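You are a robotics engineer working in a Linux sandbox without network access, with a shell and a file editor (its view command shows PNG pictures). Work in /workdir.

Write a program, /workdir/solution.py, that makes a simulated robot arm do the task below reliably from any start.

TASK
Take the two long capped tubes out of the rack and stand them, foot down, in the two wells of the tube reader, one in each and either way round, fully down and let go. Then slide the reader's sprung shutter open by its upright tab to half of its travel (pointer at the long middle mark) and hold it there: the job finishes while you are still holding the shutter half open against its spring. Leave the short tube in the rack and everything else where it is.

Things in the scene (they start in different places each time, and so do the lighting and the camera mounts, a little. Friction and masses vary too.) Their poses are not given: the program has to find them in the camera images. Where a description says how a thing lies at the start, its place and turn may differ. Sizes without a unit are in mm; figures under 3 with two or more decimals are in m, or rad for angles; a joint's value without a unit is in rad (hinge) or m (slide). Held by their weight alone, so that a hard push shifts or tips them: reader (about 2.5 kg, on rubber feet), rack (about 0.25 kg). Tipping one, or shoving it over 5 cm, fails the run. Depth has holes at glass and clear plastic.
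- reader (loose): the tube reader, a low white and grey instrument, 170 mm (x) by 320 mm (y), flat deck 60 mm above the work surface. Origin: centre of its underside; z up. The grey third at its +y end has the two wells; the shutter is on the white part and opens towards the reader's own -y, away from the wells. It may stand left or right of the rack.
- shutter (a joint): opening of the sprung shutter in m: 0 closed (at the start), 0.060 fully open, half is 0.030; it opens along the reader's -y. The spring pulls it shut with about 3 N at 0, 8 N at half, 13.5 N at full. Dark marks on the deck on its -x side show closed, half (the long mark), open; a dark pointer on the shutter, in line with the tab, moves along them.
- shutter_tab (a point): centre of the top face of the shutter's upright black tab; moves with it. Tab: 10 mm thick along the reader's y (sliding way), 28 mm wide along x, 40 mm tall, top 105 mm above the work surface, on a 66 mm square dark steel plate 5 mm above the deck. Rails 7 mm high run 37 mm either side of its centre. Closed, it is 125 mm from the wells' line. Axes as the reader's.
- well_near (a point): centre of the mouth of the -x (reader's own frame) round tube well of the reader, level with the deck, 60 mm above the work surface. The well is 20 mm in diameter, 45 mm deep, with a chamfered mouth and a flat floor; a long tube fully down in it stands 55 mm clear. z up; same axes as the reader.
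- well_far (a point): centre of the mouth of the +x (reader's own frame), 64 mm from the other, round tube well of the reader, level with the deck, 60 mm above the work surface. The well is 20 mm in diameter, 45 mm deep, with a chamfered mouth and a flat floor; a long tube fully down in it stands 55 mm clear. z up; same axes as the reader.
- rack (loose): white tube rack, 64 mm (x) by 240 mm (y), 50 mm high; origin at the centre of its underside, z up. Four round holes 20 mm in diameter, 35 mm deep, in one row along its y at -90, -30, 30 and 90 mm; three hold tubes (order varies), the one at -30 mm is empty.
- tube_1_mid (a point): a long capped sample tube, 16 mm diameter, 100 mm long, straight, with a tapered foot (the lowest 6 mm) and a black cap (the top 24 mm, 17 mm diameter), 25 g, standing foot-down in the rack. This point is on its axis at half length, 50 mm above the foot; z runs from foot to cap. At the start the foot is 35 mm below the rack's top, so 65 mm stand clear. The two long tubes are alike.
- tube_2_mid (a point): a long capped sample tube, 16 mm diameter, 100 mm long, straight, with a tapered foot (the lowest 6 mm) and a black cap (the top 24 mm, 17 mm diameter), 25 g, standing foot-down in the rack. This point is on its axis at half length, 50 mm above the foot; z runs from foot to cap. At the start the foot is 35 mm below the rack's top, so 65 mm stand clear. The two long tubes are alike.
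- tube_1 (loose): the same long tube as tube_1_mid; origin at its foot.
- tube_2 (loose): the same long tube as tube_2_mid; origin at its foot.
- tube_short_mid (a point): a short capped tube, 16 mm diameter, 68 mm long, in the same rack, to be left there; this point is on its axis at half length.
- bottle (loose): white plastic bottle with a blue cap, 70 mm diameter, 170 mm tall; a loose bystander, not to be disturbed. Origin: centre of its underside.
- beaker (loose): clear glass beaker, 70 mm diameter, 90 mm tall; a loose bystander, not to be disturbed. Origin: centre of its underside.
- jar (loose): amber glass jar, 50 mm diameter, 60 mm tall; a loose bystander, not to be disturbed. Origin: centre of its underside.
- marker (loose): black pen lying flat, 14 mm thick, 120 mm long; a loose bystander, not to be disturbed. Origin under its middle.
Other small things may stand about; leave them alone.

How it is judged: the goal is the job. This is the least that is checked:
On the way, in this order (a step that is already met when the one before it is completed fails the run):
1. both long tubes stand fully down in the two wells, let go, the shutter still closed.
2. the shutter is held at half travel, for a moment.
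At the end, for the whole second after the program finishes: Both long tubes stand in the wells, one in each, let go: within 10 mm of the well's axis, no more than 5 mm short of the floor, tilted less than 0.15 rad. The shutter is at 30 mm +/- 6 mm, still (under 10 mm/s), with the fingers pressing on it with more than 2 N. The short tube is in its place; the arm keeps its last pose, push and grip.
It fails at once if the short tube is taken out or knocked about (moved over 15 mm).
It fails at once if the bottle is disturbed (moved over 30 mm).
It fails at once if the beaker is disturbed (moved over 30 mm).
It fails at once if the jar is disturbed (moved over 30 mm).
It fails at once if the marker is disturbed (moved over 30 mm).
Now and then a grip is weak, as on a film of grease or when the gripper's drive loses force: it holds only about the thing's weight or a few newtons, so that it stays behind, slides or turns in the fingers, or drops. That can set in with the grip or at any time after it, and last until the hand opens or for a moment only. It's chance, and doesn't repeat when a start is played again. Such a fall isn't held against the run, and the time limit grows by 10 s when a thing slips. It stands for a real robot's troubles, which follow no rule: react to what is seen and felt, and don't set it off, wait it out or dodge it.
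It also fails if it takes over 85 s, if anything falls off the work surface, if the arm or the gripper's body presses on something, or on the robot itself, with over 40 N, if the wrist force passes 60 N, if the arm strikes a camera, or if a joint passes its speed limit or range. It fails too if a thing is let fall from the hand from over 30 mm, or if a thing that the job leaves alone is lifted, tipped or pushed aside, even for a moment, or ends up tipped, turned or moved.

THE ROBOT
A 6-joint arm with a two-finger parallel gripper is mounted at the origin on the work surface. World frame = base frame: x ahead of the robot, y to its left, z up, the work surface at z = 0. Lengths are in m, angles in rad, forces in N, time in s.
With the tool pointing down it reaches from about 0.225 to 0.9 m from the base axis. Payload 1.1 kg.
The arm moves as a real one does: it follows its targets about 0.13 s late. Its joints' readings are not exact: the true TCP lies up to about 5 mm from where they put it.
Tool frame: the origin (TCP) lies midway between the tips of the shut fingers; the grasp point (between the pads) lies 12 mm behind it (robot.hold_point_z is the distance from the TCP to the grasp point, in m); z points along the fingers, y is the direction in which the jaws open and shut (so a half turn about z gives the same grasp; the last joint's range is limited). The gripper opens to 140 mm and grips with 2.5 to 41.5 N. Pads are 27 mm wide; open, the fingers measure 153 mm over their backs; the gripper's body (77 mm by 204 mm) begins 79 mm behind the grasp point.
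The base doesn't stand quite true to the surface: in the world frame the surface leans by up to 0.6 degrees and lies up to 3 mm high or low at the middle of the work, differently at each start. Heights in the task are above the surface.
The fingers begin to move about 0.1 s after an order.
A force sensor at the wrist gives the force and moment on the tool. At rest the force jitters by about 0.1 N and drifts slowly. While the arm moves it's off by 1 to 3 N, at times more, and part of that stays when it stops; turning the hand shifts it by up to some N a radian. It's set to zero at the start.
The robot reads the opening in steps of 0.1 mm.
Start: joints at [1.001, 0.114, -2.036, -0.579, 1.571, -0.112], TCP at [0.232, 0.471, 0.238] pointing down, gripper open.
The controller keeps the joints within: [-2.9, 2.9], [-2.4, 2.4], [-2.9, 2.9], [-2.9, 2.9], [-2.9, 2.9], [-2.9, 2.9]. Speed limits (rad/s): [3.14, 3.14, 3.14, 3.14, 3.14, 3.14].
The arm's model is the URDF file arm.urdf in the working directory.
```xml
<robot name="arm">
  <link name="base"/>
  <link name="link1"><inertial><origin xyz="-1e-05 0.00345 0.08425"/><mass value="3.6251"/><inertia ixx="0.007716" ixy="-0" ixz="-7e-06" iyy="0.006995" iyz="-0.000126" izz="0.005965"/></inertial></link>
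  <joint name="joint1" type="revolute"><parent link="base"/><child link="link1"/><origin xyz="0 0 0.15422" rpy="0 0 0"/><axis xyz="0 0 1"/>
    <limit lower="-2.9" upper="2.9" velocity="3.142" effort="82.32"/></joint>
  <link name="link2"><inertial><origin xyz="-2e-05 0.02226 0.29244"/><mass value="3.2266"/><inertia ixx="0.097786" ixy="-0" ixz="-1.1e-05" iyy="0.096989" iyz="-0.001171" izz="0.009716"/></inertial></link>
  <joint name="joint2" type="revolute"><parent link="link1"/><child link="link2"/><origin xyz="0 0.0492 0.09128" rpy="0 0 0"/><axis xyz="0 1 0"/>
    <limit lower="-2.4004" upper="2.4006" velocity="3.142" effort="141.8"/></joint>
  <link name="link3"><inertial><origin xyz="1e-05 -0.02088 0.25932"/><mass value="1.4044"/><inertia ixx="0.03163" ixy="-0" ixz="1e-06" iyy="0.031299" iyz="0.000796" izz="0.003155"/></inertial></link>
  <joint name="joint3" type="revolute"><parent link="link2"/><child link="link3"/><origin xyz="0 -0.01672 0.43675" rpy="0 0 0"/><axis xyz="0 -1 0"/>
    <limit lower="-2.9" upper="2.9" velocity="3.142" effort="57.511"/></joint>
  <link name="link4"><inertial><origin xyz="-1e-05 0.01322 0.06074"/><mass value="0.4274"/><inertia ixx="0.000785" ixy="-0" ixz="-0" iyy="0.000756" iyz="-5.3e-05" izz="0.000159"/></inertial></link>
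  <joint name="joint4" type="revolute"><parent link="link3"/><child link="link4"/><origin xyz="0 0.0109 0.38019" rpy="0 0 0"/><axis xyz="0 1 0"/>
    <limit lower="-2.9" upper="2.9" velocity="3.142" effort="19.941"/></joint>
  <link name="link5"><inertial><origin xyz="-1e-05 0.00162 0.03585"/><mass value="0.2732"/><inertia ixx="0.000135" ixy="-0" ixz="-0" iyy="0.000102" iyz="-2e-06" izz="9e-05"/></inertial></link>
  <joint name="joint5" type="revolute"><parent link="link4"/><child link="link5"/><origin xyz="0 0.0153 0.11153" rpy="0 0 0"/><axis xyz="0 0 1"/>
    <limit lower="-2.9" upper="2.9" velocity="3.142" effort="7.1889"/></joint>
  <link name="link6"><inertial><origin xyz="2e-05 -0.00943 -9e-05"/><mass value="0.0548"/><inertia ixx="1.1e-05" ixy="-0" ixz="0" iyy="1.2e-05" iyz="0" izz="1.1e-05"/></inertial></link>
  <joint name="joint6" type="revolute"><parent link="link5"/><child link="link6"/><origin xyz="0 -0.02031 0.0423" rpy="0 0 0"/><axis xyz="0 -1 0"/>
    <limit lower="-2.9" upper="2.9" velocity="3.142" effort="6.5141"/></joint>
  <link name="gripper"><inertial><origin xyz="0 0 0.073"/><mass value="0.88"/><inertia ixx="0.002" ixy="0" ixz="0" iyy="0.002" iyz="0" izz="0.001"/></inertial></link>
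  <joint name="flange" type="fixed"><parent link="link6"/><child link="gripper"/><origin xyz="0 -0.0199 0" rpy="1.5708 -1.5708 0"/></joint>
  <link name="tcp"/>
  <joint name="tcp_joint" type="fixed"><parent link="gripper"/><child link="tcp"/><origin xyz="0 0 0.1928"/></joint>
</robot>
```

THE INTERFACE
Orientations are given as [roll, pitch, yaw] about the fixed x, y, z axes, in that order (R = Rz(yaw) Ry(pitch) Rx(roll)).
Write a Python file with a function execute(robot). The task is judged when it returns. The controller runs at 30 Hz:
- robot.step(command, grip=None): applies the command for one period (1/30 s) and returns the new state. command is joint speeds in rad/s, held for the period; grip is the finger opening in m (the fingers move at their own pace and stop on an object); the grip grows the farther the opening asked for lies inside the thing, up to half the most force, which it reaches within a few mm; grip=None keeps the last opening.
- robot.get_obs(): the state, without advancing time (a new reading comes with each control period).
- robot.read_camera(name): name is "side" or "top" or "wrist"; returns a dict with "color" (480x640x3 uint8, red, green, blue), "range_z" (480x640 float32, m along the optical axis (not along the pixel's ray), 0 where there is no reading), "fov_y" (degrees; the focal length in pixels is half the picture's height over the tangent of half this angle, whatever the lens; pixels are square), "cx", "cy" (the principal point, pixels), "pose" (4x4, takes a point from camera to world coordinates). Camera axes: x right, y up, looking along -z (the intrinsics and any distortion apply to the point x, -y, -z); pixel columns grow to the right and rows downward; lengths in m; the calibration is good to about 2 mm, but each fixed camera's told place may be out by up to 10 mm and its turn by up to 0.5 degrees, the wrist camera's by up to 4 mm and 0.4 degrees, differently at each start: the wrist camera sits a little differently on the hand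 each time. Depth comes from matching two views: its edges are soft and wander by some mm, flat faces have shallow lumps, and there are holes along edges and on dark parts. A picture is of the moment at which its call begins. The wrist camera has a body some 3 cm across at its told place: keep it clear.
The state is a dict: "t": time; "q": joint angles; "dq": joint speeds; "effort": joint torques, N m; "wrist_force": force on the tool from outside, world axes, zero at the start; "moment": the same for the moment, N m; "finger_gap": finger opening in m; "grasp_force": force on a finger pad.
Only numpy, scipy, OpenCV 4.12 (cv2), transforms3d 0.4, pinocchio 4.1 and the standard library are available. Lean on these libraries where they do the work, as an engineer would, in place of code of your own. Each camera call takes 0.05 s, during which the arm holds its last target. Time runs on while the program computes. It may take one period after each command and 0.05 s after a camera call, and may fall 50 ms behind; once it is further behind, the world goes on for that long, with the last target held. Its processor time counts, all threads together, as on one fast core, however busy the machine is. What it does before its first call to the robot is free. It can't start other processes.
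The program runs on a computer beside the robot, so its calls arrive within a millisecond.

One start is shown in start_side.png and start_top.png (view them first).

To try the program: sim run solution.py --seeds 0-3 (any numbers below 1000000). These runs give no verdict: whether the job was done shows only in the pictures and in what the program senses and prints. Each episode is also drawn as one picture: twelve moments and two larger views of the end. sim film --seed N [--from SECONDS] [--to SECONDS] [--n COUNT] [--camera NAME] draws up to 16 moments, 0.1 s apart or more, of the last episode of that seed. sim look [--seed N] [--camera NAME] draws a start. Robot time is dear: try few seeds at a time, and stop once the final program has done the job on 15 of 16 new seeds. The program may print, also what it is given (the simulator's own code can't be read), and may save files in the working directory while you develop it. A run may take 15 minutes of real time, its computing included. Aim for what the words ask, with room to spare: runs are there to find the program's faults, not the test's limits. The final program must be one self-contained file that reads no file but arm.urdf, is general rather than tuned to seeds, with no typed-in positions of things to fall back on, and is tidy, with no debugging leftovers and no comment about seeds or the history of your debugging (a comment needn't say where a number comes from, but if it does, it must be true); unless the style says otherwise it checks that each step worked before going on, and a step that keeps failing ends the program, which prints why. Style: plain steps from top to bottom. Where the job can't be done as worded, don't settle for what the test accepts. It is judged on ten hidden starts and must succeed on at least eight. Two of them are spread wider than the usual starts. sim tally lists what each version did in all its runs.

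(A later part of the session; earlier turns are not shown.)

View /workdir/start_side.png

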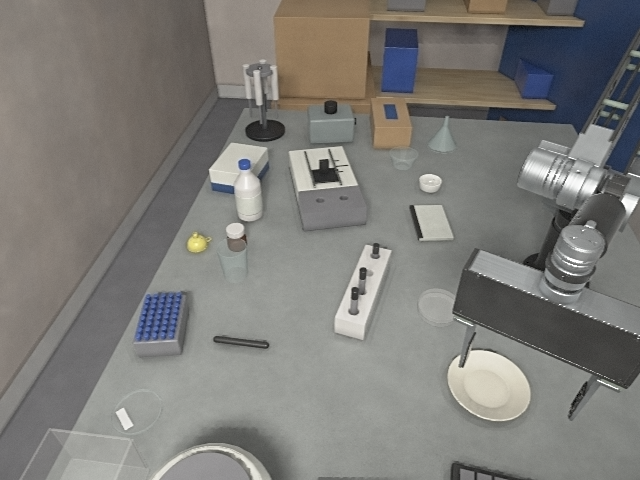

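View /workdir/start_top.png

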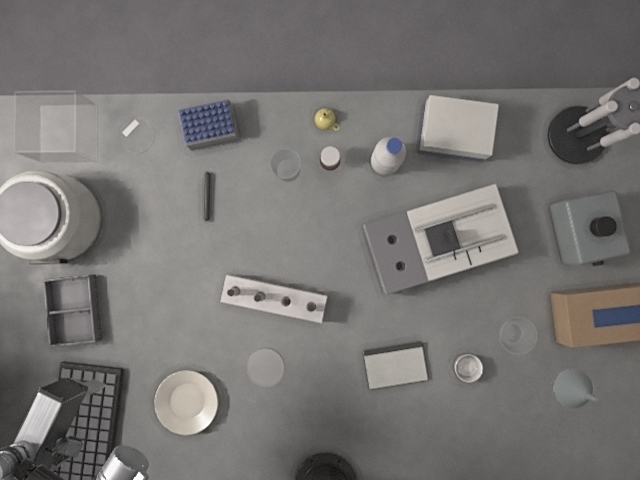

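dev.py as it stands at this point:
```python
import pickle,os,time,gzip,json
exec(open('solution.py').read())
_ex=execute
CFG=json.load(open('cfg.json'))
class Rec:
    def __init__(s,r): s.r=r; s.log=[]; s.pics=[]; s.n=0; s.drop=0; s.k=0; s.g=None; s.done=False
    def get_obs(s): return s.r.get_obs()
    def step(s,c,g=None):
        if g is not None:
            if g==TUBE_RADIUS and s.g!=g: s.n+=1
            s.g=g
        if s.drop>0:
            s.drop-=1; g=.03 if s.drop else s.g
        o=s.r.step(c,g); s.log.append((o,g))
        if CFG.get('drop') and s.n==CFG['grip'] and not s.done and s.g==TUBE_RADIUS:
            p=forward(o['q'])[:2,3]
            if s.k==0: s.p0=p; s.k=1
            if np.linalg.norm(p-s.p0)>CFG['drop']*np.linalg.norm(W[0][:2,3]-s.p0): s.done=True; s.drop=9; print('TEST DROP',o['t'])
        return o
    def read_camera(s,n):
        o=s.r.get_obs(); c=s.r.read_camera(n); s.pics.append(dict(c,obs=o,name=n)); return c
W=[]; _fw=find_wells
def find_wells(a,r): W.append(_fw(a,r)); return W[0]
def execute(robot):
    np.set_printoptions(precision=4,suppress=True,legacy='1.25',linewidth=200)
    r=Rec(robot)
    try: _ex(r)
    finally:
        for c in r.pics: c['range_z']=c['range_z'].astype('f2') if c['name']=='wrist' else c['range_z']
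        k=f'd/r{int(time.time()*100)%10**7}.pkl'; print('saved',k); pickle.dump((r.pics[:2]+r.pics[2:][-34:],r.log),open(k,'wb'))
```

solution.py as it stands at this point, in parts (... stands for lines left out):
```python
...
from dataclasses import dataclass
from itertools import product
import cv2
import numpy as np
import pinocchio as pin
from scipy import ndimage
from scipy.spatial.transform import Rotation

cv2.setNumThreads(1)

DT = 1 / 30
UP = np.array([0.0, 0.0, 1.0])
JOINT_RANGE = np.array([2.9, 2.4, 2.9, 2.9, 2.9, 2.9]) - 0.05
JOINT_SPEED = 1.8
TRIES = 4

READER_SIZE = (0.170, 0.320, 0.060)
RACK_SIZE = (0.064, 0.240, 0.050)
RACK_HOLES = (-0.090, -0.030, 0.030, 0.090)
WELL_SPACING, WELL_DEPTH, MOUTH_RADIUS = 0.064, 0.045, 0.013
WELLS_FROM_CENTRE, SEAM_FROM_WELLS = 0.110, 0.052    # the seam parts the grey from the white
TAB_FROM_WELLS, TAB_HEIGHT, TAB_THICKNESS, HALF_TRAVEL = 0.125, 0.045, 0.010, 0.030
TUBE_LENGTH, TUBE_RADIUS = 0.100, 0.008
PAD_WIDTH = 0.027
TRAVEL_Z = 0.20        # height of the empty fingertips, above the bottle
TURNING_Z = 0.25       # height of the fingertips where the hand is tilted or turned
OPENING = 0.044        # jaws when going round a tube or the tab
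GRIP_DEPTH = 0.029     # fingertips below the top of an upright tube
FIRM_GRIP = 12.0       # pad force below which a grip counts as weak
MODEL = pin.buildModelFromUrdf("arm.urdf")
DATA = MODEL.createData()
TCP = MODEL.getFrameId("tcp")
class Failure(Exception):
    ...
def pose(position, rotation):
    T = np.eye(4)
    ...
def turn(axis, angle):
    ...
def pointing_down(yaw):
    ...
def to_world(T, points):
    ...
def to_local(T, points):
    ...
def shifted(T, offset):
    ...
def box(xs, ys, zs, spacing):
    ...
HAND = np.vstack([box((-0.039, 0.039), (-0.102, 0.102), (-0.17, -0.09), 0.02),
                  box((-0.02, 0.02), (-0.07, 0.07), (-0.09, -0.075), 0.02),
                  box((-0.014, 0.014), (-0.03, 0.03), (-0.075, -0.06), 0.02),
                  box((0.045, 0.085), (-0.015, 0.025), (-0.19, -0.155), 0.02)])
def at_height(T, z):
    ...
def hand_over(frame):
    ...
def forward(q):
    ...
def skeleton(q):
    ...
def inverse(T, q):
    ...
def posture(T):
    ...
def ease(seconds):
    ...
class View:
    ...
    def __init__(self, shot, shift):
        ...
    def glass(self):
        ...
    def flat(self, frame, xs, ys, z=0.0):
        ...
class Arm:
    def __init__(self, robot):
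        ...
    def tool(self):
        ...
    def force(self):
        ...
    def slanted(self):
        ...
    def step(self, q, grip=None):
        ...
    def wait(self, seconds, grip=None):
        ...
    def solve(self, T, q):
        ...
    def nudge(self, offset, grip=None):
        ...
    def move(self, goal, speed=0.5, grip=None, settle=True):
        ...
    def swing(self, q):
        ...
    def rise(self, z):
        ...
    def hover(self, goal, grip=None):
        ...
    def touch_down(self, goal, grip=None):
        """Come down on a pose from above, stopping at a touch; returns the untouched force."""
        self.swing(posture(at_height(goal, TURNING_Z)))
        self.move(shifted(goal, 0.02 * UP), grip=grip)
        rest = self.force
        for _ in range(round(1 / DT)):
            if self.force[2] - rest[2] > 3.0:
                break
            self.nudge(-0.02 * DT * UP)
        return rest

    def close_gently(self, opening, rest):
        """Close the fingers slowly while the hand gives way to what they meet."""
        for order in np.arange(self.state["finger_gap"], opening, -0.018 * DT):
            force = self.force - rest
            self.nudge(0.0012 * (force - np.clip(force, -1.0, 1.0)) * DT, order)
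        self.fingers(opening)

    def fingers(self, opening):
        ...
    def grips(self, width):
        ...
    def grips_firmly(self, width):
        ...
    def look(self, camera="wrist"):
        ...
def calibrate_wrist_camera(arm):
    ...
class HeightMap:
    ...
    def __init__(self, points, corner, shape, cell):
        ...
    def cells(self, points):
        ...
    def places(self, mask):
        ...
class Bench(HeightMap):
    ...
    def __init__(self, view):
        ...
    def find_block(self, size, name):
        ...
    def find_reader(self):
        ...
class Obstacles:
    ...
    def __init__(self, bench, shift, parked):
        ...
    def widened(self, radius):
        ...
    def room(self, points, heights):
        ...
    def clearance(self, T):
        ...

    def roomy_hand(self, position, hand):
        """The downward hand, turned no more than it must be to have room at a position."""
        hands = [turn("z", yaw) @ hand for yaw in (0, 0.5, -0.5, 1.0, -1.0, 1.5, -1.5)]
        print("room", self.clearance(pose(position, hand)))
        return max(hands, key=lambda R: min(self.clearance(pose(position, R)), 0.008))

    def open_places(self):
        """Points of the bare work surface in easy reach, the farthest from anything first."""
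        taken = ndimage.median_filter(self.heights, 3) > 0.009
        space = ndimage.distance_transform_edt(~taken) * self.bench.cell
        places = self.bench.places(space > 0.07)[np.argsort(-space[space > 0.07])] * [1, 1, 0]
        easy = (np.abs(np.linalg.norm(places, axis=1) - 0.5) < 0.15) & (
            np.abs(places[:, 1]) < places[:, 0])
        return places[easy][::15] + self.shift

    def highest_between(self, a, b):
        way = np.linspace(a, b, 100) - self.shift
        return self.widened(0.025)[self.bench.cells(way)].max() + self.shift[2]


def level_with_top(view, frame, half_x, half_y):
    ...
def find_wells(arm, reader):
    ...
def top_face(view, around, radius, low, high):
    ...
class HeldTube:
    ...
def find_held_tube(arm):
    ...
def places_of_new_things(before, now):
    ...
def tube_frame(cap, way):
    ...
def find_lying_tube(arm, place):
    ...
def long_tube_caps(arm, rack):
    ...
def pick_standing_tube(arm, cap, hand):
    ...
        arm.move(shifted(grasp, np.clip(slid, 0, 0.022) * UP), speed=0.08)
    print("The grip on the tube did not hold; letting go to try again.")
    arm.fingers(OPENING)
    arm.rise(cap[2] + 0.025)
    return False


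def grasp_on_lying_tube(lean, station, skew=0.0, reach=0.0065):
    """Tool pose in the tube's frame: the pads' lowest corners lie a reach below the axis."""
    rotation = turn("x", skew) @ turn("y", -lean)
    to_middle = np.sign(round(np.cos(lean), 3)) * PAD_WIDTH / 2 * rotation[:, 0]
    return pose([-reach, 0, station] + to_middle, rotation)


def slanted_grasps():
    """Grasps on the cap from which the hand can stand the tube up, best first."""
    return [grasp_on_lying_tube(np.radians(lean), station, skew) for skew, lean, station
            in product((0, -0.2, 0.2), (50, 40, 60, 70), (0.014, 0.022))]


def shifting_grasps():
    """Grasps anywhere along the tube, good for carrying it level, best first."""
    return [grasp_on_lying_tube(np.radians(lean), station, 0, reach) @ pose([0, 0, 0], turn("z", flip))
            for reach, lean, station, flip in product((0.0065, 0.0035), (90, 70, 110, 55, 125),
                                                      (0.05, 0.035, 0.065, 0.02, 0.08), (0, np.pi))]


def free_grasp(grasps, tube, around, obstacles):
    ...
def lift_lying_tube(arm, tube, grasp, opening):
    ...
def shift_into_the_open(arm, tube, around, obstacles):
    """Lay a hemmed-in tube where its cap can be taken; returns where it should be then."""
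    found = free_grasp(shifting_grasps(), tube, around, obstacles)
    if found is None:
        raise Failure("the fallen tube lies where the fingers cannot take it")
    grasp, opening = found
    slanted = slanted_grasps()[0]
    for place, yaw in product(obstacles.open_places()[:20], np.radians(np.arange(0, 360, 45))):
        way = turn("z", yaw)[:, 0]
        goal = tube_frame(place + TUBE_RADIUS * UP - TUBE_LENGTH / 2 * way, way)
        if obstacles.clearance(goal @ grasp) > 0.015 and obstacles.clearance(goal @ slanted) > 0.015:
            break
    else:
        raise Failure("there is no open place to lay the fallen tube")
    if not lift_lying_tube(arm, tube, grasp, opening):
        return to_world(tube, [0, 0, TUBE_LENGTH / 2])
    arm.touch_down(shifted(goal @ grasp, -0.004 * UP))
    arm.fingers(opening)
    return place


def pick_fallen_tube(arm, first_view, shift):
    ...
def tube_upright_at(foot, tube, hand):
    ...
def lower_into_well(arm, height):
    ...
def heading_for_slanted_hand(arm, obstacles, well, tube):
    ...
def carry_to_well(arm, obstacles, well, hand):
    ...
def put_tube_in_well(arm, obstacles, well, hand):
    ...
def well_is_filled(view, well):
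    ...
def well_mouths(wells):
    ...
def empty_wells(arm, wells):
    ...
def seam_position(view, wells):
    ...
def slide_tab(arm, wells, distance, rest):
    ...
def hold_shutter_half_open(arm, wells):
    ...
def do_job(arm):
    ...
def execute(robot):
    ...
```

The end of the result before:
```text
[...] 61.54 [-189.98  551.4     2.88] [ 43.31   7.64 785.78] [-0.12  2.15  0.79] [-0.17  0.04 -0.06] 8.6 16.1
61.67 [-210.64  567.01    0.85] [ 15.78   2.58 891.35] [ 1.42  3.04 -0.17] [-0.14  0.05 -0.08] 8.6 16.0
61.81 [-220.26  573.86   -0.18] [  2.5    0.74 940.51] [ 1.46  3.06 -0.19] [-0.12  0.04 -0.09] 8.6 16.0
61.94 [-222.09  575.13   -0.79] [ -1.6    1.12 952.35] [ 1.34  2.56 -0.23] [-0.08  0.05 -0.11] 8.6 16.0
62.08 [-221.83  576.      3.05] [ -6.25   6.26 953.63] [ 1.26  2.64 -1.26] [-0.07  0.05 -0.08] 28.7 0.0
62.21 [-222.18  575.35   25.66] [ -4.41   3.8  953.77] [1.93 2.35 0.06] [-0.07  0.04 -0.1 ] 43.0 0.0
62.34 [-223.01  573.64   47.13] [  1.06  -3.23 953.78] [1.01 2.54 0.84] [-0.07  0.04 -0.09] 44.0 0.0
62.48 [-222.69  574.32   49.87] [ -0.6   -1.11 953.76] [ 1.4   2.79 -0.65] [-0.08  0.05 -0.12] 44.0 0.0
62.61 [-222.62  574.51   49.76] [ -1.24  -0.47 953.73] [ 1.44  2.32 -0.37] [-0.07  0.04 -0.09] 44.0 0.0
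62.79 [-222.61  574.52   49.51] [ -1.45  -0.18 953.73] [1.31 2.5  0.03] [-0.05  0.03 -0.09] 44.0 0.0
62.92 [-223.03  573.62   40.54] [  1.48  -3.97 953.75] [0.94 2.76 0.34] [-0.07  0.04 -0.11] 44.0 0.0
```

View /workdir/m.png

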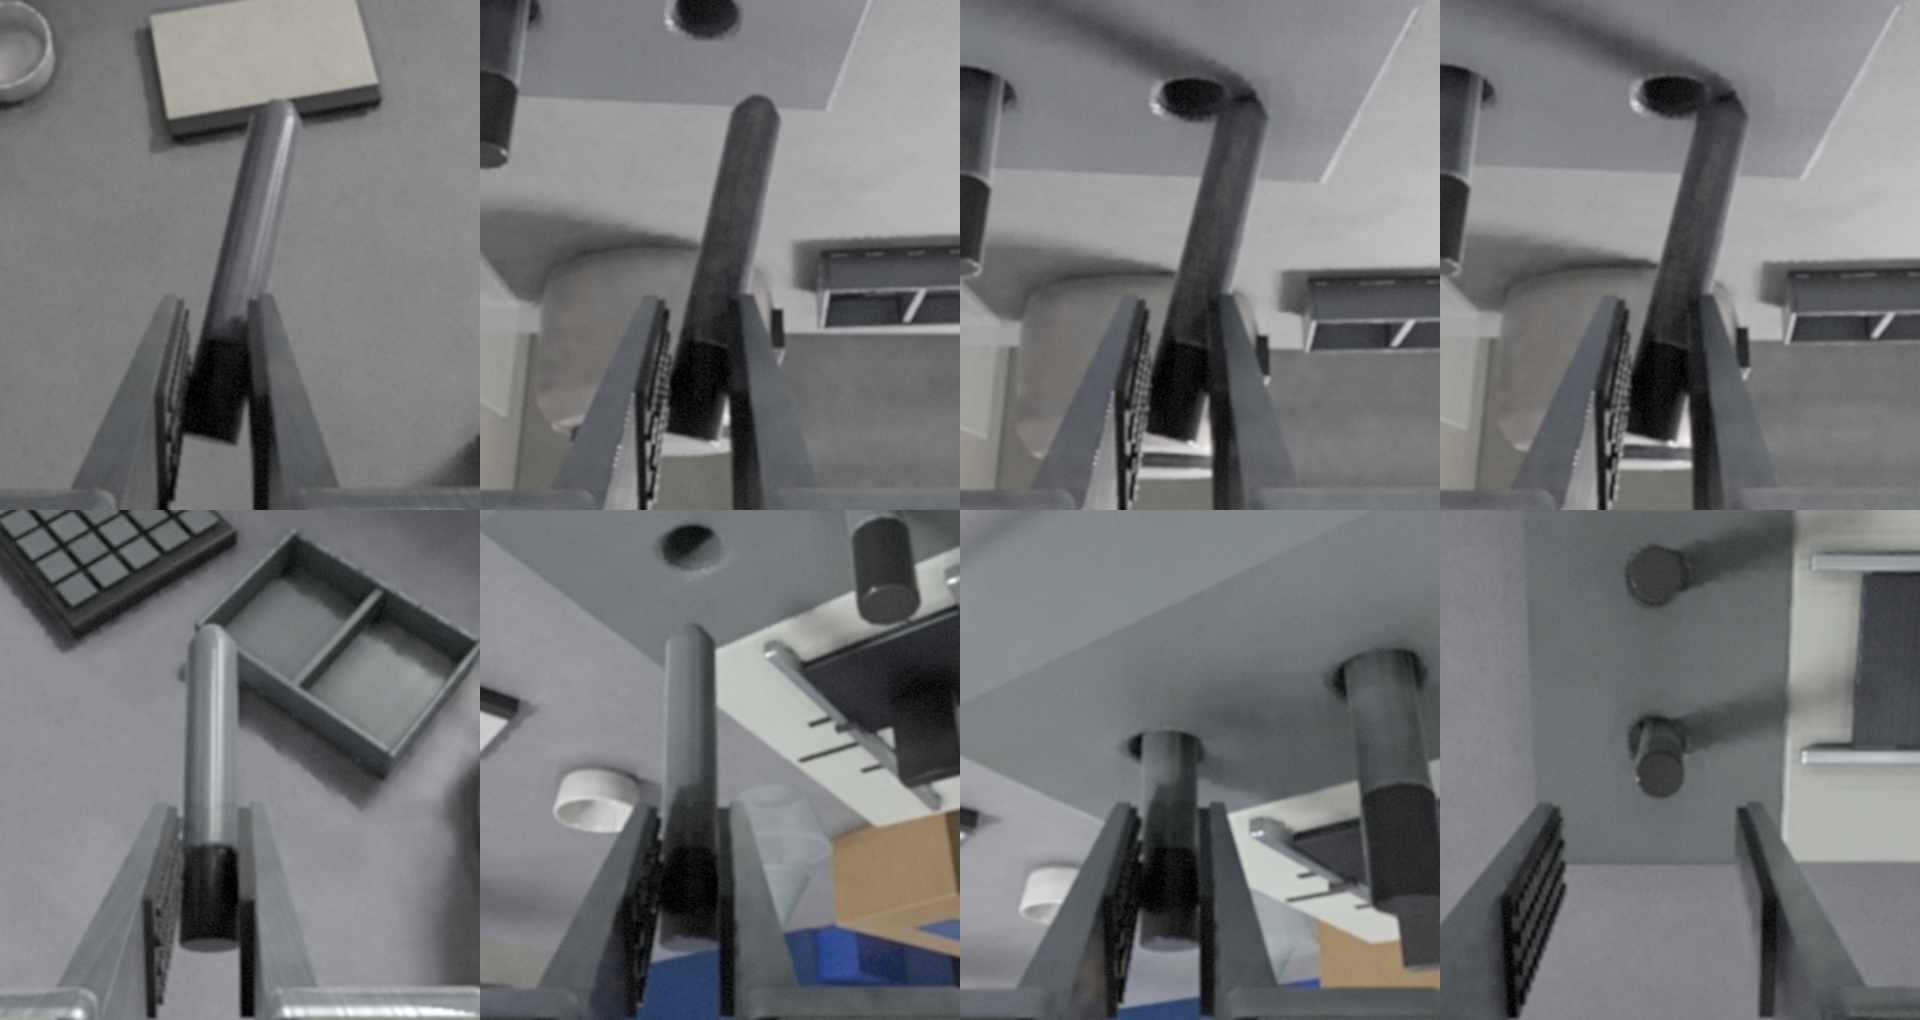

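```bash
cd /workdir; cat e0.py > edit4.py; cat >> edit4.py <<'E'
rep('JOINT_SPEED = 1.8','JOINT_SPEED = 2.1')
rep('''"""Come down on a pose from above, stopping at a touch; returns the untouched force."""''','''"""Come down from above to a touch at about a pose; returns the untouched force."""''')
rep('self.move(shifted(goal, 0.02 * UP), grip=grip)','self.move(shifted(goal, 0.014 * UP), grip=grip)')
rep('''            if self.force[2] - rest[2] > 3.0:
''','''            if self.force[2] - rest[2] > 2.0:
''')
rep('-0.018 * DT','-0.025 * DT')
rep('''def grasp_on_lying_tube(lean, station, skew=0.0, reach=0.0065):''','def grasp_on_lying_tube(lean, station, reach=0.0065):')
rep('turn("x", skew) @ turn("y", -lean)','turn("y", -lean)')
rep('''    return [grasp_on_lying_tube(np.radians(lean), station, skew) for skew, lean, station
            in product((0, -0.2, 0.2), (50, 40, 60, 70), (0.014, 0.022))]''','''    return [grasp_on_lying_tube(np.radians(lean), station)
            for lean, station in product((50, 40, 60, 70), (0.014, 0.020))]''')
rep('station, 0, reach)','station, reach)')
between('    def open_places','    def highest_between','''    def open_places(self, start):
        """Points of the bare work surface in easy reach, the nearest to the start first."""
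        taken = ndimage.median_filter(self.heights, 3) > 0.009
        places = self.bench.places(ndimage.distance_transform_edt(~taken) * self.bench.cell > 0.07)
        places = places * [1, 1, 0] + self.shift
        places = places[np.abs(np.linalg.norm(places, axis=1) - 0.5) < 0.15][::10]
        return sorted(places, key=lambda place: np.linalg.norm(place - start))

''')
rep('''    for place, yaw in product(obstacles.open_places()[:20], np.radians(np.arange(0, 360, 45))):
        way = turn("z", yaw)[:, 0]
''','''    heading = np.arctan2(tube[1, 2], tube[0, 2])
    for place, yaw in product(obstacles.open_places(tube[:3, 3])[:60],
                              np.radians([0, 45, -45, 90, -90, 135, -135, 180])):
        way = turn("z", heading + yaw)[:, 0]
''')
rep('arm.touch_down(shifted(goal @ grasp, -0.004 * UP))','arm.touch_down(goal @ grasp)')
open('solution.py','w').write(s)
E
python edit4.py;  sim run dev.py --seeds 5-7 | grep -v '^    \(foot\|cal\|tab\|room\|cap\)'
```

```text
seed 5: ran (59.28 s, 0.97 s of it while the program computed)
  peaks (forces smoothed over 0.04 s; joint_speed as a share of its limit): {'wrist_N': 13.76, 'joint_speed': 0.66}
  printed:
    lifted 10.6417 HeldTube(foot=array([0.0001, 0.    , 0.0711]), lean=0.0175373333250136) 20.73541949124774
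    held 13.2083 HeldTube(foot=array([0.0002, 0.    , 0.0711]), lean=0.01671913553193773) 20.73538861304769
    lowered 0.04782343610943674 [-0.8  0.5  4.6]
    held 16.125 HeldTube(foot=array([-0.0015,  0.    ,  0.0711]), lean=-0.0038950264040463842) 20.727149471640587
    lifted 24.625 HeldTube(foot=array([0.0003, 0.    , 0.0706]), lean=0.012536209849105757) 20.711570950224996
    TEST DROP 26.425
    held 27.9583 None 0.0
    The tube has slipped out of the fingers.
    lying [ 0.461  -0.127   0.0702] [ 0.2714  0.9624 -0.0094] 0.09558668691472637 [54.0, 114.0]
    grasp [ 0.6428 -0.     -0.766   0.0022  0.      1.     -0.      0.      0.766   0.      0.6428  0.0243] 0.032 0.04246302468873918
    closed [ 0.0148  0.2121 -0.2875] 0.015875999999999998 20.740409739820933
    held 43.95 HeldTube(foot=array([0.0603, 0.    , 0.0508]), lean=0.8784741332176982) 20.74199673451062
    lowered 0.04902430119866228 [-0.5  0.5  5. ]
    held 46.9667 HeldTube(foot=array([0.0606, 0.    , 0.05  ]), lean=0.888136602981677) 20.83883080013038
    Both long tubes stand in the wells.
    shutter -0.05275000000000001 0.028210966158689427 [0.3266 8.4313 4.343 ] 20.732426047325134
    shutter -0.05275000000000001 0.029847685098080057 [0.3751 8.8348 4.3985] 20.731335282325745
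    The shutter is held 29.8 mm open.
    saved d/r1985973.pkl
seed 6: ran (73.47 s, 0.83 s of it while the program computed)
  peaks (forces smoothed over 0.04 s; joint_speed as a share of its limit): {'wrist_N': 15.95, 'joint_speed': 0.66}
  printed:
    lifted 9.5167 HeldTube(foot=array([-0.0002,  0.    ,  0.0703]), lean=-0.0014213610291433816) 20.74783554809983
    held 12.95 HeldTube(foot=array([-0.0005,  0.    ,  0.0703]), lean=-0.004106630970730107) 20.74785231245187
    lowered 0.047426080538974576 [-0.5 -0.2  4.3]
    held 15.8333 HeldTube(foot=array([-0.0006,  0.    ,  0.0703]), lean=-0.0027850774588939666) 20.74326391099021
    lifted 24.6667 HeldTube(foot=array([-0.0013,  0.    ,  0.0707]), lean=-0.00959607574398315) 20.74915102100931
    TEST DROP 26.8
    held 28.6667 None 0.0
    The tube has slipped out of the fingers.
    lying [0.6097 0.0549 0.0815] [ 0.4852 -0.8694 -0.0929] 0.09736546592146256 [45.0, 93.0]
    grasp [ 0.      0.     -1.     -0.0065  0.      1.      0.      0.      1.      0.      0.      0.065 ] 0.032 0.04237382099914505
    closed [-0.1048 -0.1528  0.1853] 0.015552 20.75018584728241
    lying [0.4485 0.0962 0.0186] [0.2834 0.959  0.0002] 0.09520469787903497 [55.0, 105.0]
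    grasp [ 0.6428 -0.     -0.766   0.0022  0.      1.     -0.      0.      0.766   0.      0.6428  0.0243] 0.032 0.009256705654522066
    closed [-0.0536  0.1097  0.3149] 0.015768 20.737199235591106
    held 58.1667 HeldTube(foot=array([0.0603, 0.    , 0.0509]), lean=0.8545611728864788) 20.75009912252426
    lowered 0.049026800644551956 [0.4 1.  0.4]
    held 61.1167 HeldTube(foot=array([0.0613, 0.    , 0.0491]), lean=0.8767636018206536) 20.77200361971336
    Both long tubes stand in the wells.
    shutter -0.05325000000000001 0.028022314057211284 [-0.0945  8.0042  3.8746] 20.752375423908234
    shutter -0.05325000000000001 0.029845963478505183 [-0.0244  8.8362  3.6966] 20.75311303138733
    The shutter is held 29.8 mm open.
    saved d/r1989558.pkl
seed 7: ran (75.18 s, 0.84 s of it while the program computed)
  peaks (forces smoothed over 0.04 s; joint_speed as a share of its limit): {'wrist_N': 27.04, 'joint_speed': 0.66}
  printed:
    lifted 10.8333 HeldTube(foot=array([-0.0006,  0.    ,  0.0711]), lean=-0.011619357501249043) 20.741665124760402
    held 13.7333 HeldTube(foot=array([-0.0002,  0.    ,  0.0711]), lean=-0.00572869003628183) 20.741764541171506
    lowered 0.04702530679416906 [-0.1  0.5  4.2]
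    held 16.5833 HeldTube(foot=array([-0.0009,  0.    ,  0.0709]), lean=-0.012093311327965569) 20.73241965490297
    lifted 25.1833 HeldTube(foot=array([-0.0004,  0.    ,  0.0709]), lean=-0.005990385377595657) 20.744230523851
    TEST DROP 27.15
    held 28.7833 None 0.0
    The tube has slipped out of the fingers.
    lying [0.7148 0.0643 0.017 ] [ 0.7341 -0.679   0.0092] 0.0948418290291013 [101.0, 50.0]
    grasp [-0.342   0.     -0.9397 -0.0019  0.      1.      0.      0.      0.9397  0.     -0.342   0.0673] 0.032 0.017639782255633424
    closed [1.0895 0.5209 1.1639] 0.015444 20.621664712937786
    lying [0.6116 0.0414 0.0162] [ 0.7492 -0.6623  0.0102] 0.094879485274275 [99.0, 50.0]
    grasp [ 0.6428 -0.     -0.766   0.0022  0.      1.     -0.      0.      0.766   0.      0.6428  0.0243] 0.032 0.012092460054517813
    closed [-0.1125  0.2389  0.2238] 0.015875999999999998 20.732921361923218
    held 59.6333 HeldTube(foot=array([0.0602, 0.    , 0.0491]), lean=0.8638336396517515) 20.73330581188202
    lowered 0.049026781502479085 [-0.2  2.8  3. ]
    held 62.65 HeldTube(foot=array([0.0624, 0.    , 0.0467]), lean=0.9009451514040483) 20.75850337743759
    Both long tubes stand in the wells.
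    shutter -0.05350000000000001 0.027933368132084135 [-0.4999  8.3596  3.4934] 20.744943022727966
    shutter -0.05350000000000001 0.029868227960668903 [-0.4633  8.7155  3.8313] 20.746428966522217
    The shutter is held 29.9 mm open.
    saved d/r1989489.pkl
seed 5 drawn, picture: /workdir/pics/film_22_5.png
seed 6 drawn, picture: /workdir/pics/film_22_6.png
seed 7 drawn, picture: /workdir/pics/film_22_7.png
3 run
```

```bash
cd /workdir; python -c "
from solution import *
import pickle
np.set_printoptions(precision=3,suppress=True)
p,log=pickle.load(open('d/r1989489.pkl','rb'))
for o,g in log[::2]:
    if 37.5<o['t']<41.5: print(round(o['t'],2),forward(o['q'])[:3,3],o['wrist_force'].round(1),o['finger_gap'],round(o['grasp_force'],1))
print(max((np.linalg.norm(o['wrist_force']),o['t']) for o,g in log))
"; rm d/r18* d/r190* d/r191*; echo '{}' > cfg.json; sim run dev.py --seeds 10-15 | grep -v '^    \(foot\|room\|cap None\)' | sed 's/HeldTube(foot=array//'
```

View /workdir/pics/film_22_7.png

```text
37.57 [0.686 0.067 0.248] [-1.6  0.7 -0.8] 0.043955999999999995 0.0
37.63 [0.689 0.068 0.248] [-1.9  1.5  0.4] 0.043955999999999995 0.0
37.7 [0.692 0.069 0.248] [-1.6  0.9 -0. ] 0.043955999999999995 0.0
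37.77 [0.694 0.07  0.249] [-0.9  1.7 -0.1] 0.043955999999999995 0.0
37.83 [0.697 0.071 0.249] [-1.5  1.2 -0.4] 0.043955999999999995 0.0
37.9 [0.698 0.072 0.25 ] [-1.9  1.1  0.4] 0.043955999999999995 0.0
37.97 [0.7   0.073 0.25 ] [-2.1  1.  -0.1] 0.043955999999999995 0.0
38.03 [0.701 0.074 0.25 ] [-1.9  0.7 -0.3] 0.043955999999999995 0.0
38.1 [0.702 0.074 0.251] [-2.3  1.1 -0.2] 0.043955999999999995 0.0
38.17 [0.702 0.075 0.251] [-2.   1.3 -0.5] 0.043955999999999995 0.0
38.23 [0.703 0.075 0.251] [-2.2  1.4 -0.5] 0.043955999999999995 0.0
38.3 [0.703 0.075 0.251] [-2.1  1.3 -0.4] 0.043955999999999995 0.0
38.37 [0.703 0.075 0.251] [-2.1  0.9 -0.5] 0.043955999999999995 0.0
38.43 [0.703 0.075 0.25 ] [-2.2  1.2 -0.1] 0.037152 0.0
38.5 [0.703 0.076 0.248] [-2.4  1.   0.1] 0.033264 0.0
38.57 [0.704 0.076 0.24 ] [-1.6  0.8  0.3] 0.032292 0.0
38.63 [0.704 0.076 0.227] [-2.   0.5  1.6] 0.032076 0.0
38.7 [0.704 0.076 0.207] [-1.6  0.6  1.3] 0.031967999999999996 0.0
38.77 [0.704 0.076 0.183] [-1.1  1.1  0.2] 0.031967999999999996 0.0
38.83 [0.704 0.076 0.155] [-0.8  1.5 -0.1] 0.031967999999999996 0.0
38.9 [0.703 0.076 0.126] [-1.9  1.1 -0.9] 0.031967999999999996 0.0
38.97 [0.702 0.076 0.098] [-2.6  0.9 -1.7] 0.031967999999999996 0.0
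39.03 [0.701 0.076 0.073] [-1.9  1.  -1.2] 0.031967999999999996 0.0
39.1 [0.701 0.076 0.053] [-1.6  1.9 -1.3] 0.031967999999999996 0.0
39.17 [0.7   0.075 0.038] [-1.8  1.6 -1.2] 0.031967999999999996 0.0
39.23 [0.699 0.075 0.029] [-2.1  0.9 -1.8] 0.031967999999999996 0.0
39.3 [0.699 0.075 0.027] [-2.3  1.1 -1.5] 0.031967999999999996 0.0
39.37 [0.701 0.076 0.028] [-2.1  1.3 -0. ] 0.031967999999999996 0.0
39.43 [0.702 0.076 0.029] [-1.9  1.  -0.4] 0.031967999999999996 0.0
39.5 [0.702 0.075 0.029] [-1.9  1.1 -0.5] 0.031967999999999996 0.0
39.57 [0.702 0.075 0.029] [-2.1  1.1 -0.6] 0.031967999999999996 0.0
39.63 [0.702 0.075 0.029] [-2.2  1.  -0.6] 0.031967999999999996 0.0
39.7 [0.703 0.075 0.029] [-2.2  0.7 -0.2] 0.031967999999999996 0.0
39.77 [0.703 0.075 0.028] [-2.1  0.6 -0.1] 0.031967999999999996 0.0
39.83 [0.702 0.075 0.026] [-2.   1.  -0.4] 0.031967999999999996 0.0
39.9 [0.702 0.075 0.024] [-2.2  1.  -0.5] 0.031967999999999996 0.0
39.97 [0.702 0.075 0.023] [-2.2  1.  -0.1] 0.031967999999999996 0.0
40.03 [0.702 0.075 0.021] [-2.2  0.8 -0.3] 0.031967999999999996 0.0
40.1 [0.702 0.075 0.02 ] [-2.   1.  -0.5] 0.031967999999999996 0.0
40.17 [0.702 0.075 0.018] [-2.   1.2 -0.6] 0.031967999999999996 0.0
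40.23 [0.702 0.075 0.017] [-2.   1.  -0.2] 0.031967999999999996 0.0
40.3 [0.702 0.075 0.016] [-2.3  0.9 -0.5] 0.031967999999999996 0.0
40.37 [0.702 0.075 0.014] [-2.1  0.8 -0.5] 0.031967999999999996 0.0
40.43 [0.702 0.075 0.013] [-2.2  0.6 -0.6] 0.031967999999999996 0.0
40.5 [0.702 0.075 0.012] [-2.2  0.6 -0.6] 0.031967999999999996 0.0
40.57 [0.702 0.075 0.01 ] [-2.   1.1 -0.6] 0.031967999999999996 0.2
40.63 [0.702 0.075 0.01 ] [-7.9  1.1  6.7] 0.031967999999999996 3.7
40.7 [0.702 0.075 0.01 ] [-6.5  2.2  6. ] 0.031536 3.2
40.77 [0.703 0.075 0.01 ] [-2.6  3.4  3.1] 0.030132 1.8
40.83 [0.703 0.075 0.01 ] [-0.8  2.7  1.5] 0.02862 1.0
40.9 [0.703 0.075 0.01 ] [-1.5  1.8  0.4] 0.027 0.5
40.97 [0.703 0.075 0.01 ] [-1.1  1.6  0.5] 0.025272 0.6
41.03 [0.702 0.075 0.01 ] [-0.9  1.8  0.6] 0.023652 0.6
41.1 [0.702 0.075 0.01 ] [-0.9  1.6  0.8] 0.021924 0.6
41.17 [0.702 0.075 0.01 ] [-1.1  1.7  0.8] 0.020304 0.6
41.23 [0.702 0.075 0.01 ] [-1.1  1.7  0.9] 0.018684 0.6
41.3 [0.702 0.075 0.01 ] [-1.   1.9  0.9] 0.016956 0.6
41.37 [0.702 0.075 0.01 ] [-1.2  1.7  0.8] 0.015444 20.7
41.43 [0.702 0.075 0.01 ] [-1.   1.7  0.7] 0.015444 20.6
(np.float64(27.906016524042386), 46.1333)
seed 10: ran (43.2 s, 2.0 s of it while the program computed)
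  peaks (forces smoothed over 0.04 s; joint_speed as a share of its limit): {'wrist_N': 9.43, 'joint_speed': 0.54}
  printed:
    cal [0.0024 0.003  0.    ] shift [-0.0007 -0.0021  0.0062] [0.5475 0.2175 0.06  ] [ 0.5568 -0.1446  0.0562]
    lifted 11.1667 ([0.0002, 0.    , 0.0712]), lean=0.012913997776593331) 20.74904610402882
    held 14.5667 ([-0.0009,  0.    ,  0.0713]), lean=-0.002330759585619669) 20.74909326271154
    lowered 0.048225829987026216 [-0.6 -0.7  3.9]
    held 17.5167 ([-0.0019,  0.    ,  0.0712]), lean=-0.011338670723782925) 20.756413713970687
    cap [-0.0012  0.      0.0547]
    lifted 26.1667 ([-0.0016,  0.    ,  0.071 ]), lean=-0.011854788776755373) 20.749504688428715
    held 29.8 ([-0.0022,  0.    ,  0.0711]), lean=-0.01616618478612688) 20.749404004309326
    lowered 0.04782497637092418 [-0.5 -0.8  4.1]
    held 32.7167 ([-0.0016,  0.    ,  0.071 ]), lean=-0.008303201784396627) 20.75958084751619
    cap [-0.0006  0.      0.0546]
    cap [ 0.0012 -0.0008  0.0544]
    Both long tubes stand in the wells.
    tab [ 0.0017 -0.1254  0.0436] -0.05250000000000001
    shutter -0.05350000000000001 0.028432056177283838 [0.1054 8.3026 3.8932] 20.728703141212463
    shutter -0.05350000000000001 0.029934944158585608 [0.1227 8.45   3.7441] 20.72882652282715
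    The shutter is held 29.9 mm open.
    saved d/r2005145.pkl
seed 11: ran (46.91 s, 1.23 s of it while the program computed)
  peaks (forces smoothed over 0.04 s; joint_speed as a share of its limit): {'wrist_N': 9.34, 'joint_speed': 0.43}
  printed:
    cal [ 0.0035 -0.0008  0.    ] shift [ 0.0189 -0.0028 -0.0008] [0.5675 0.2025 0.06  ] [ 0.4964 -0.1003  0.0492]
    lifted 10.2333 ([0.0011, 0.    , 0.0709]), lean=0.013313725302369737) 20.74997774558142
    held 13.3333 ([0.0012, 0.    , 0.0709]), lean=0.01711903941717836) 20.749984437134117
    lowered 0.04702658006559713 [-0.5 -0.5  3.8]
    held 16.1833 ([0.    , 0.    , 0.0708]), lean=5.9251421949988586e-05) 20.758133950512274
    cap [-0.0028  0.0001  0.055 ]
    lifted 24.65 ([0.0017, 0.    , 0.0932]), lean=0.024674008758197936) 1.2271525338292122
    The grip on the tube did not hold; letting go to try again.
    lifted 30.1333 ([0.0006, 0.    , 0.0708]), lean=0.014274891402087587) 20.74953105649911
    held 33.4667 ([0.0004, 0.    , 0.0709]), lean=0.0107964990759097) 20.7494342350401
    lowered 0.04742587308706945 [-0.7 -0.9  4.4]
    held 36.425 ([-0.0006,  0.    ,  0.0708]), lean=-0.0025678027182854217) 20.76115598149954
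    cap [-0.0026  0.0001  0.055 ]
    cap [-0.0018 -0.0011  0.0546]
    Both long tubes stand in the wells.
    tab [ 0.0009 -0.1244  0.0445] -0.05150000000000001
    shutter -0.05200000000000001 0.0287519740827335 [0.3169 8.2083 3.9177] 20.739694833755493
    shutter -0.05200000000000001 0.02992044093794924 [0.1145 8.408  3.7915] 20.739960372447968
    The shutter is held 29.9 mm open.
    saved d/r2012358.pkl
seed 12: ran (44.42 s, 1.82 s of it while the program computed)
  peaks (forces smoothed over 0.04 s; joint_speed as a share of its limit): {'wrist_N': 9.68, 'joint_speed': 0.42}
  printed:
    cal [-0.0009  0.0007  0.    ] shift [ 0.0041 -0.0097  0.0081] [ 0.4625 -0.2925  0.06  ] [0.4266 0.2528 0.0581]
    lifted 11.5667 ([0.0012, 0.    , 0.0709]), lean=0.027787348000463532) 20.749536589864874
    held 15.4 ([0.0012, 0.    , 0.0711]), lean=0.027765908983115484) 20.749767817651446
    lowered 0.0470229818259923 [-0.6  0.5  4.8]
    held 18.25 ([0.0002, 0.    , 0.071 ]), lean=0.015114909568630035) 20.745511066911604
    cap [-0.003   0.0007  0.0554]
    lifted 27.15 ([0.001 , 0.    , 0.0707]), lean=0.022078073833194167) 20.748715491208714
    held 31.15 ([0.0008, 0.    , 0.0706]), lean=0.021204922842333725) 20.749009553692304
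    lowered 0.04742025642491977 [-0.1  0.5  4.6]
    held 34.0333 ([-0.0004,  0.    ,  0.0705]), lean=0.005323211649802401) 20.74396464158781
    cap [-0.003   0.0005  0.0554]
    cap [-0.002   0.0008  0.0543]
    Both long tubes stand in the wells.
    tab [ 0.0004 -0.1256  0.0451] -0.05200000000000001
    shutter -0.05250000000000001 0.028294737577996082 [0.437  8.2312 4.402 ] 20.74304223060608
    shutter -0.05275000000000001 0.029614598006075826 [0.0341 8.4859 4.4155] 20.743660926818848
    The shutter is held 29.6 mm open.
    saved d/r2006051.pkl
seed 13: ran (41.08 s, 1.25 s of it while the program computed)
  peaks (forces smoothed over 0.04 s; joint_speed as a share of its limit): {'wrist_N': 9.79, 'joint_speed': 0.37}
  printed:
    cal [ 0.0006 -0.0017  0.    ] shift [-0.0039 -0.0069  0.0052] [ 0.4825 -0.1325  0.06  ] [0.4536 0.3356 0.0552]
    lifted 10.7 ([-0.0009,  0.    ,  0.0708]), lean=0.00022654639820683317) 20.740903087669267
    held 13.5333 ([-0.0007,  0.    ,  0.0708]), lean=0.0051491105003814465) 20.740954870296946
    lowered 0.0470220245357419 [-0.1  0.1  3.5]
    held 16.3833 ([-0.0012,  0.    ,  0.0707]), lean=2.6050925426828603e-05) 20.728253817012643
    cap [ 0.001  -0.0003  0.0552]
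    lifted 24.45 ([-0.0008,  0.    ,  0.0707]), lean=0.0004334039204710767) 20.733359640289564
    held 27.75 ([-0.0005,  0.    ,  0.0706]), lean=0.005011476348054579) 20.733634626303683
    lowered 0.04701862177153169 [-0.1  0.3  5.5]
    held 30.6 ([-0.0012,  0.    ,  0.0705]), lean=-0.002266440626515589) 20.711280906689353
    cap [ 0.     -0.0005  0.0552]
    cap [ 0.0001 -0.0012  0.055 ]
    Both long tubes stand in the wells.
    tab [ 0.0009 -0.1252  0.0444] -0.05200000000000001
    shutter -0.05250000000000001 0.028518978377999132 [0.3035 8.4733 4.3155] 20.751805007457733
    shutter -0.05250000000000001 0.02990234400926159 [0.4165 8.4748 4.132 ] 20.751823782920837
    The shutter is held 29.9 mm open.
    saved d/r2005376.pkl
seed 14: ran (42.34 s, 0.94 s of it while the program computed)
  peaks (forces smoothed over 0.04 s; joint_speed as a share of its limit): {'wrist_N': 9.62, 'joint_speed': 0.38}
  printed:
    cal [ 0.002  -0.0005  0.    ] shift [ 0.0008 -0.0107  0.0055] [ 0.5725 -0.2525  0.06  ] [0.6233 0.2568 0.0555]
    lifted 11.125 ([0.0017, 0.    , 0.0708]), lean=0.023941530531306238) 20.749499727389775
    held 14.125 ([0.0016, 0.    , 0.0708]), lean=0.02093024407174652) 20.749430026626214
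    lowered 0.04742427402817662 [-0.7  0.5  4.5]
    held 17.0083 ([0.0003, 0.    , 0.0707]), lean=0.00599701962648928) 20.757617983144883
    cap [-0.0025 -0.0012  0.0553]
    lifted 25.375 ([0.0012, 0.    , 0.0705]), lean=0.026357071258662462) 20.74909952643793
    held 29.0417 ([0.0024, 0.    , 0.0739]), lean=0.035269982318592505) 20.750008821487427
    lowered 0.04782235869807306 [-0.7  0.9  5.1]
    held 31.8917 ([0.0019, 0.    , 0.0738]), lean=0.030748125001679054) 20.796287655830383
    cap [-0.0027 -0.0005  0.0552]
    cap [-0.0007 -0.0003  0.0542]
    Both long tubes stand in the wells.
    tab [ 0.0019 -0.1249  0.0451] -0.05175000000000001
    shutter -0.05225000000000001 0.02833427118888282 [0.1187 8.0558 4.3956] 20.738714933395386
    shutter -0.05225000000000001 0.029827188216604628 [0.0922 8.4623 4.3077] 20.73983520269394
    The shutter is held 29.8 mm open.
    saved d/r2015261.pkl
seed 15: ran (45.11 s, 0.57 s of it while the program computed)
  peaks (forces smoothed over 0.04 s; joint_speed as a share of its limit): {'wrist_N': 9.3, 'joint_speed': 0.36}
  printed:
    cal [0.0003 0.0038 0.    ] shift [ 0.0035 -0.0053  0.0053] [0.5325 0.2075 0.06  ] [ 0.461  -0.3328  0.0553]
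    lifted 9.7917 ([-0.0012,  0.    ,  0.0704]), lean=-0.012616088943133548) 20.749974033096805
    held 14.225 ([-0.0009,  0.    ,  0.0704]), lean=-0.011075827940148456) 20.75006725208368
    lowered 0.046625792763575154 [-0.7 -0.7  4.4]
    held 17.0417 ([-0.0013,  0.    ,  0.0704]), lean=-0.011052132759018715) 20.760082667693496
    cap [ 0.0006 -0.0002  0.055 ]
    lifted 26.775 ([-0.0004,  0.    ,  0.0705]), lean=-0.006448539836857125) 20.749925099371467
    held 31.8083 ([-0.0006,  0.    ,  0.0704]), lean=-0.008312830511725678) 20.750104471226223
    lowered 0.046624883993131784 [-0.6 -0.9  4.5]
    held 34.625 ([-0.001 ,  0.    ,  0.0704]), lean=-0.0110372051715825) 20.761721273884177
    cap [-0.0002 -0.0003  0.0549]
    cap [ 0.001  -0.0001  0.0547]
    Both long tubes stand in the wells.
    tab [ 0.0018 -0.126   0.0436] -0.05200000000000001
    shutter -0.05275000000000001 0.02870562028096843 [-0.0451  8.2363  3.6801] 20.725887715816498
    shutter -0.05275000000000001 0.02993269255510808 [0.1777 8.3315 3.8113] 20.72553902864456
    The shutter is held 29.9 mm open.
    saved d/r2016235.pkl
seed 10 drawn, picture: /workdir/pics/film_28_10.png
seed 11 drawn, picture: /workdir/pics/film_28_11.png
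seed 12 drawn, picture: /workdir/pics/film_28_12.png
seed 13 drawn, picture: /workdir/pics/film_28_13.png
seed 14 drawn, picture: /workdir/pics/film_28_14.png
seed 15 drawn, picture: /workdir/pics/film_28_15.png
6 run
```

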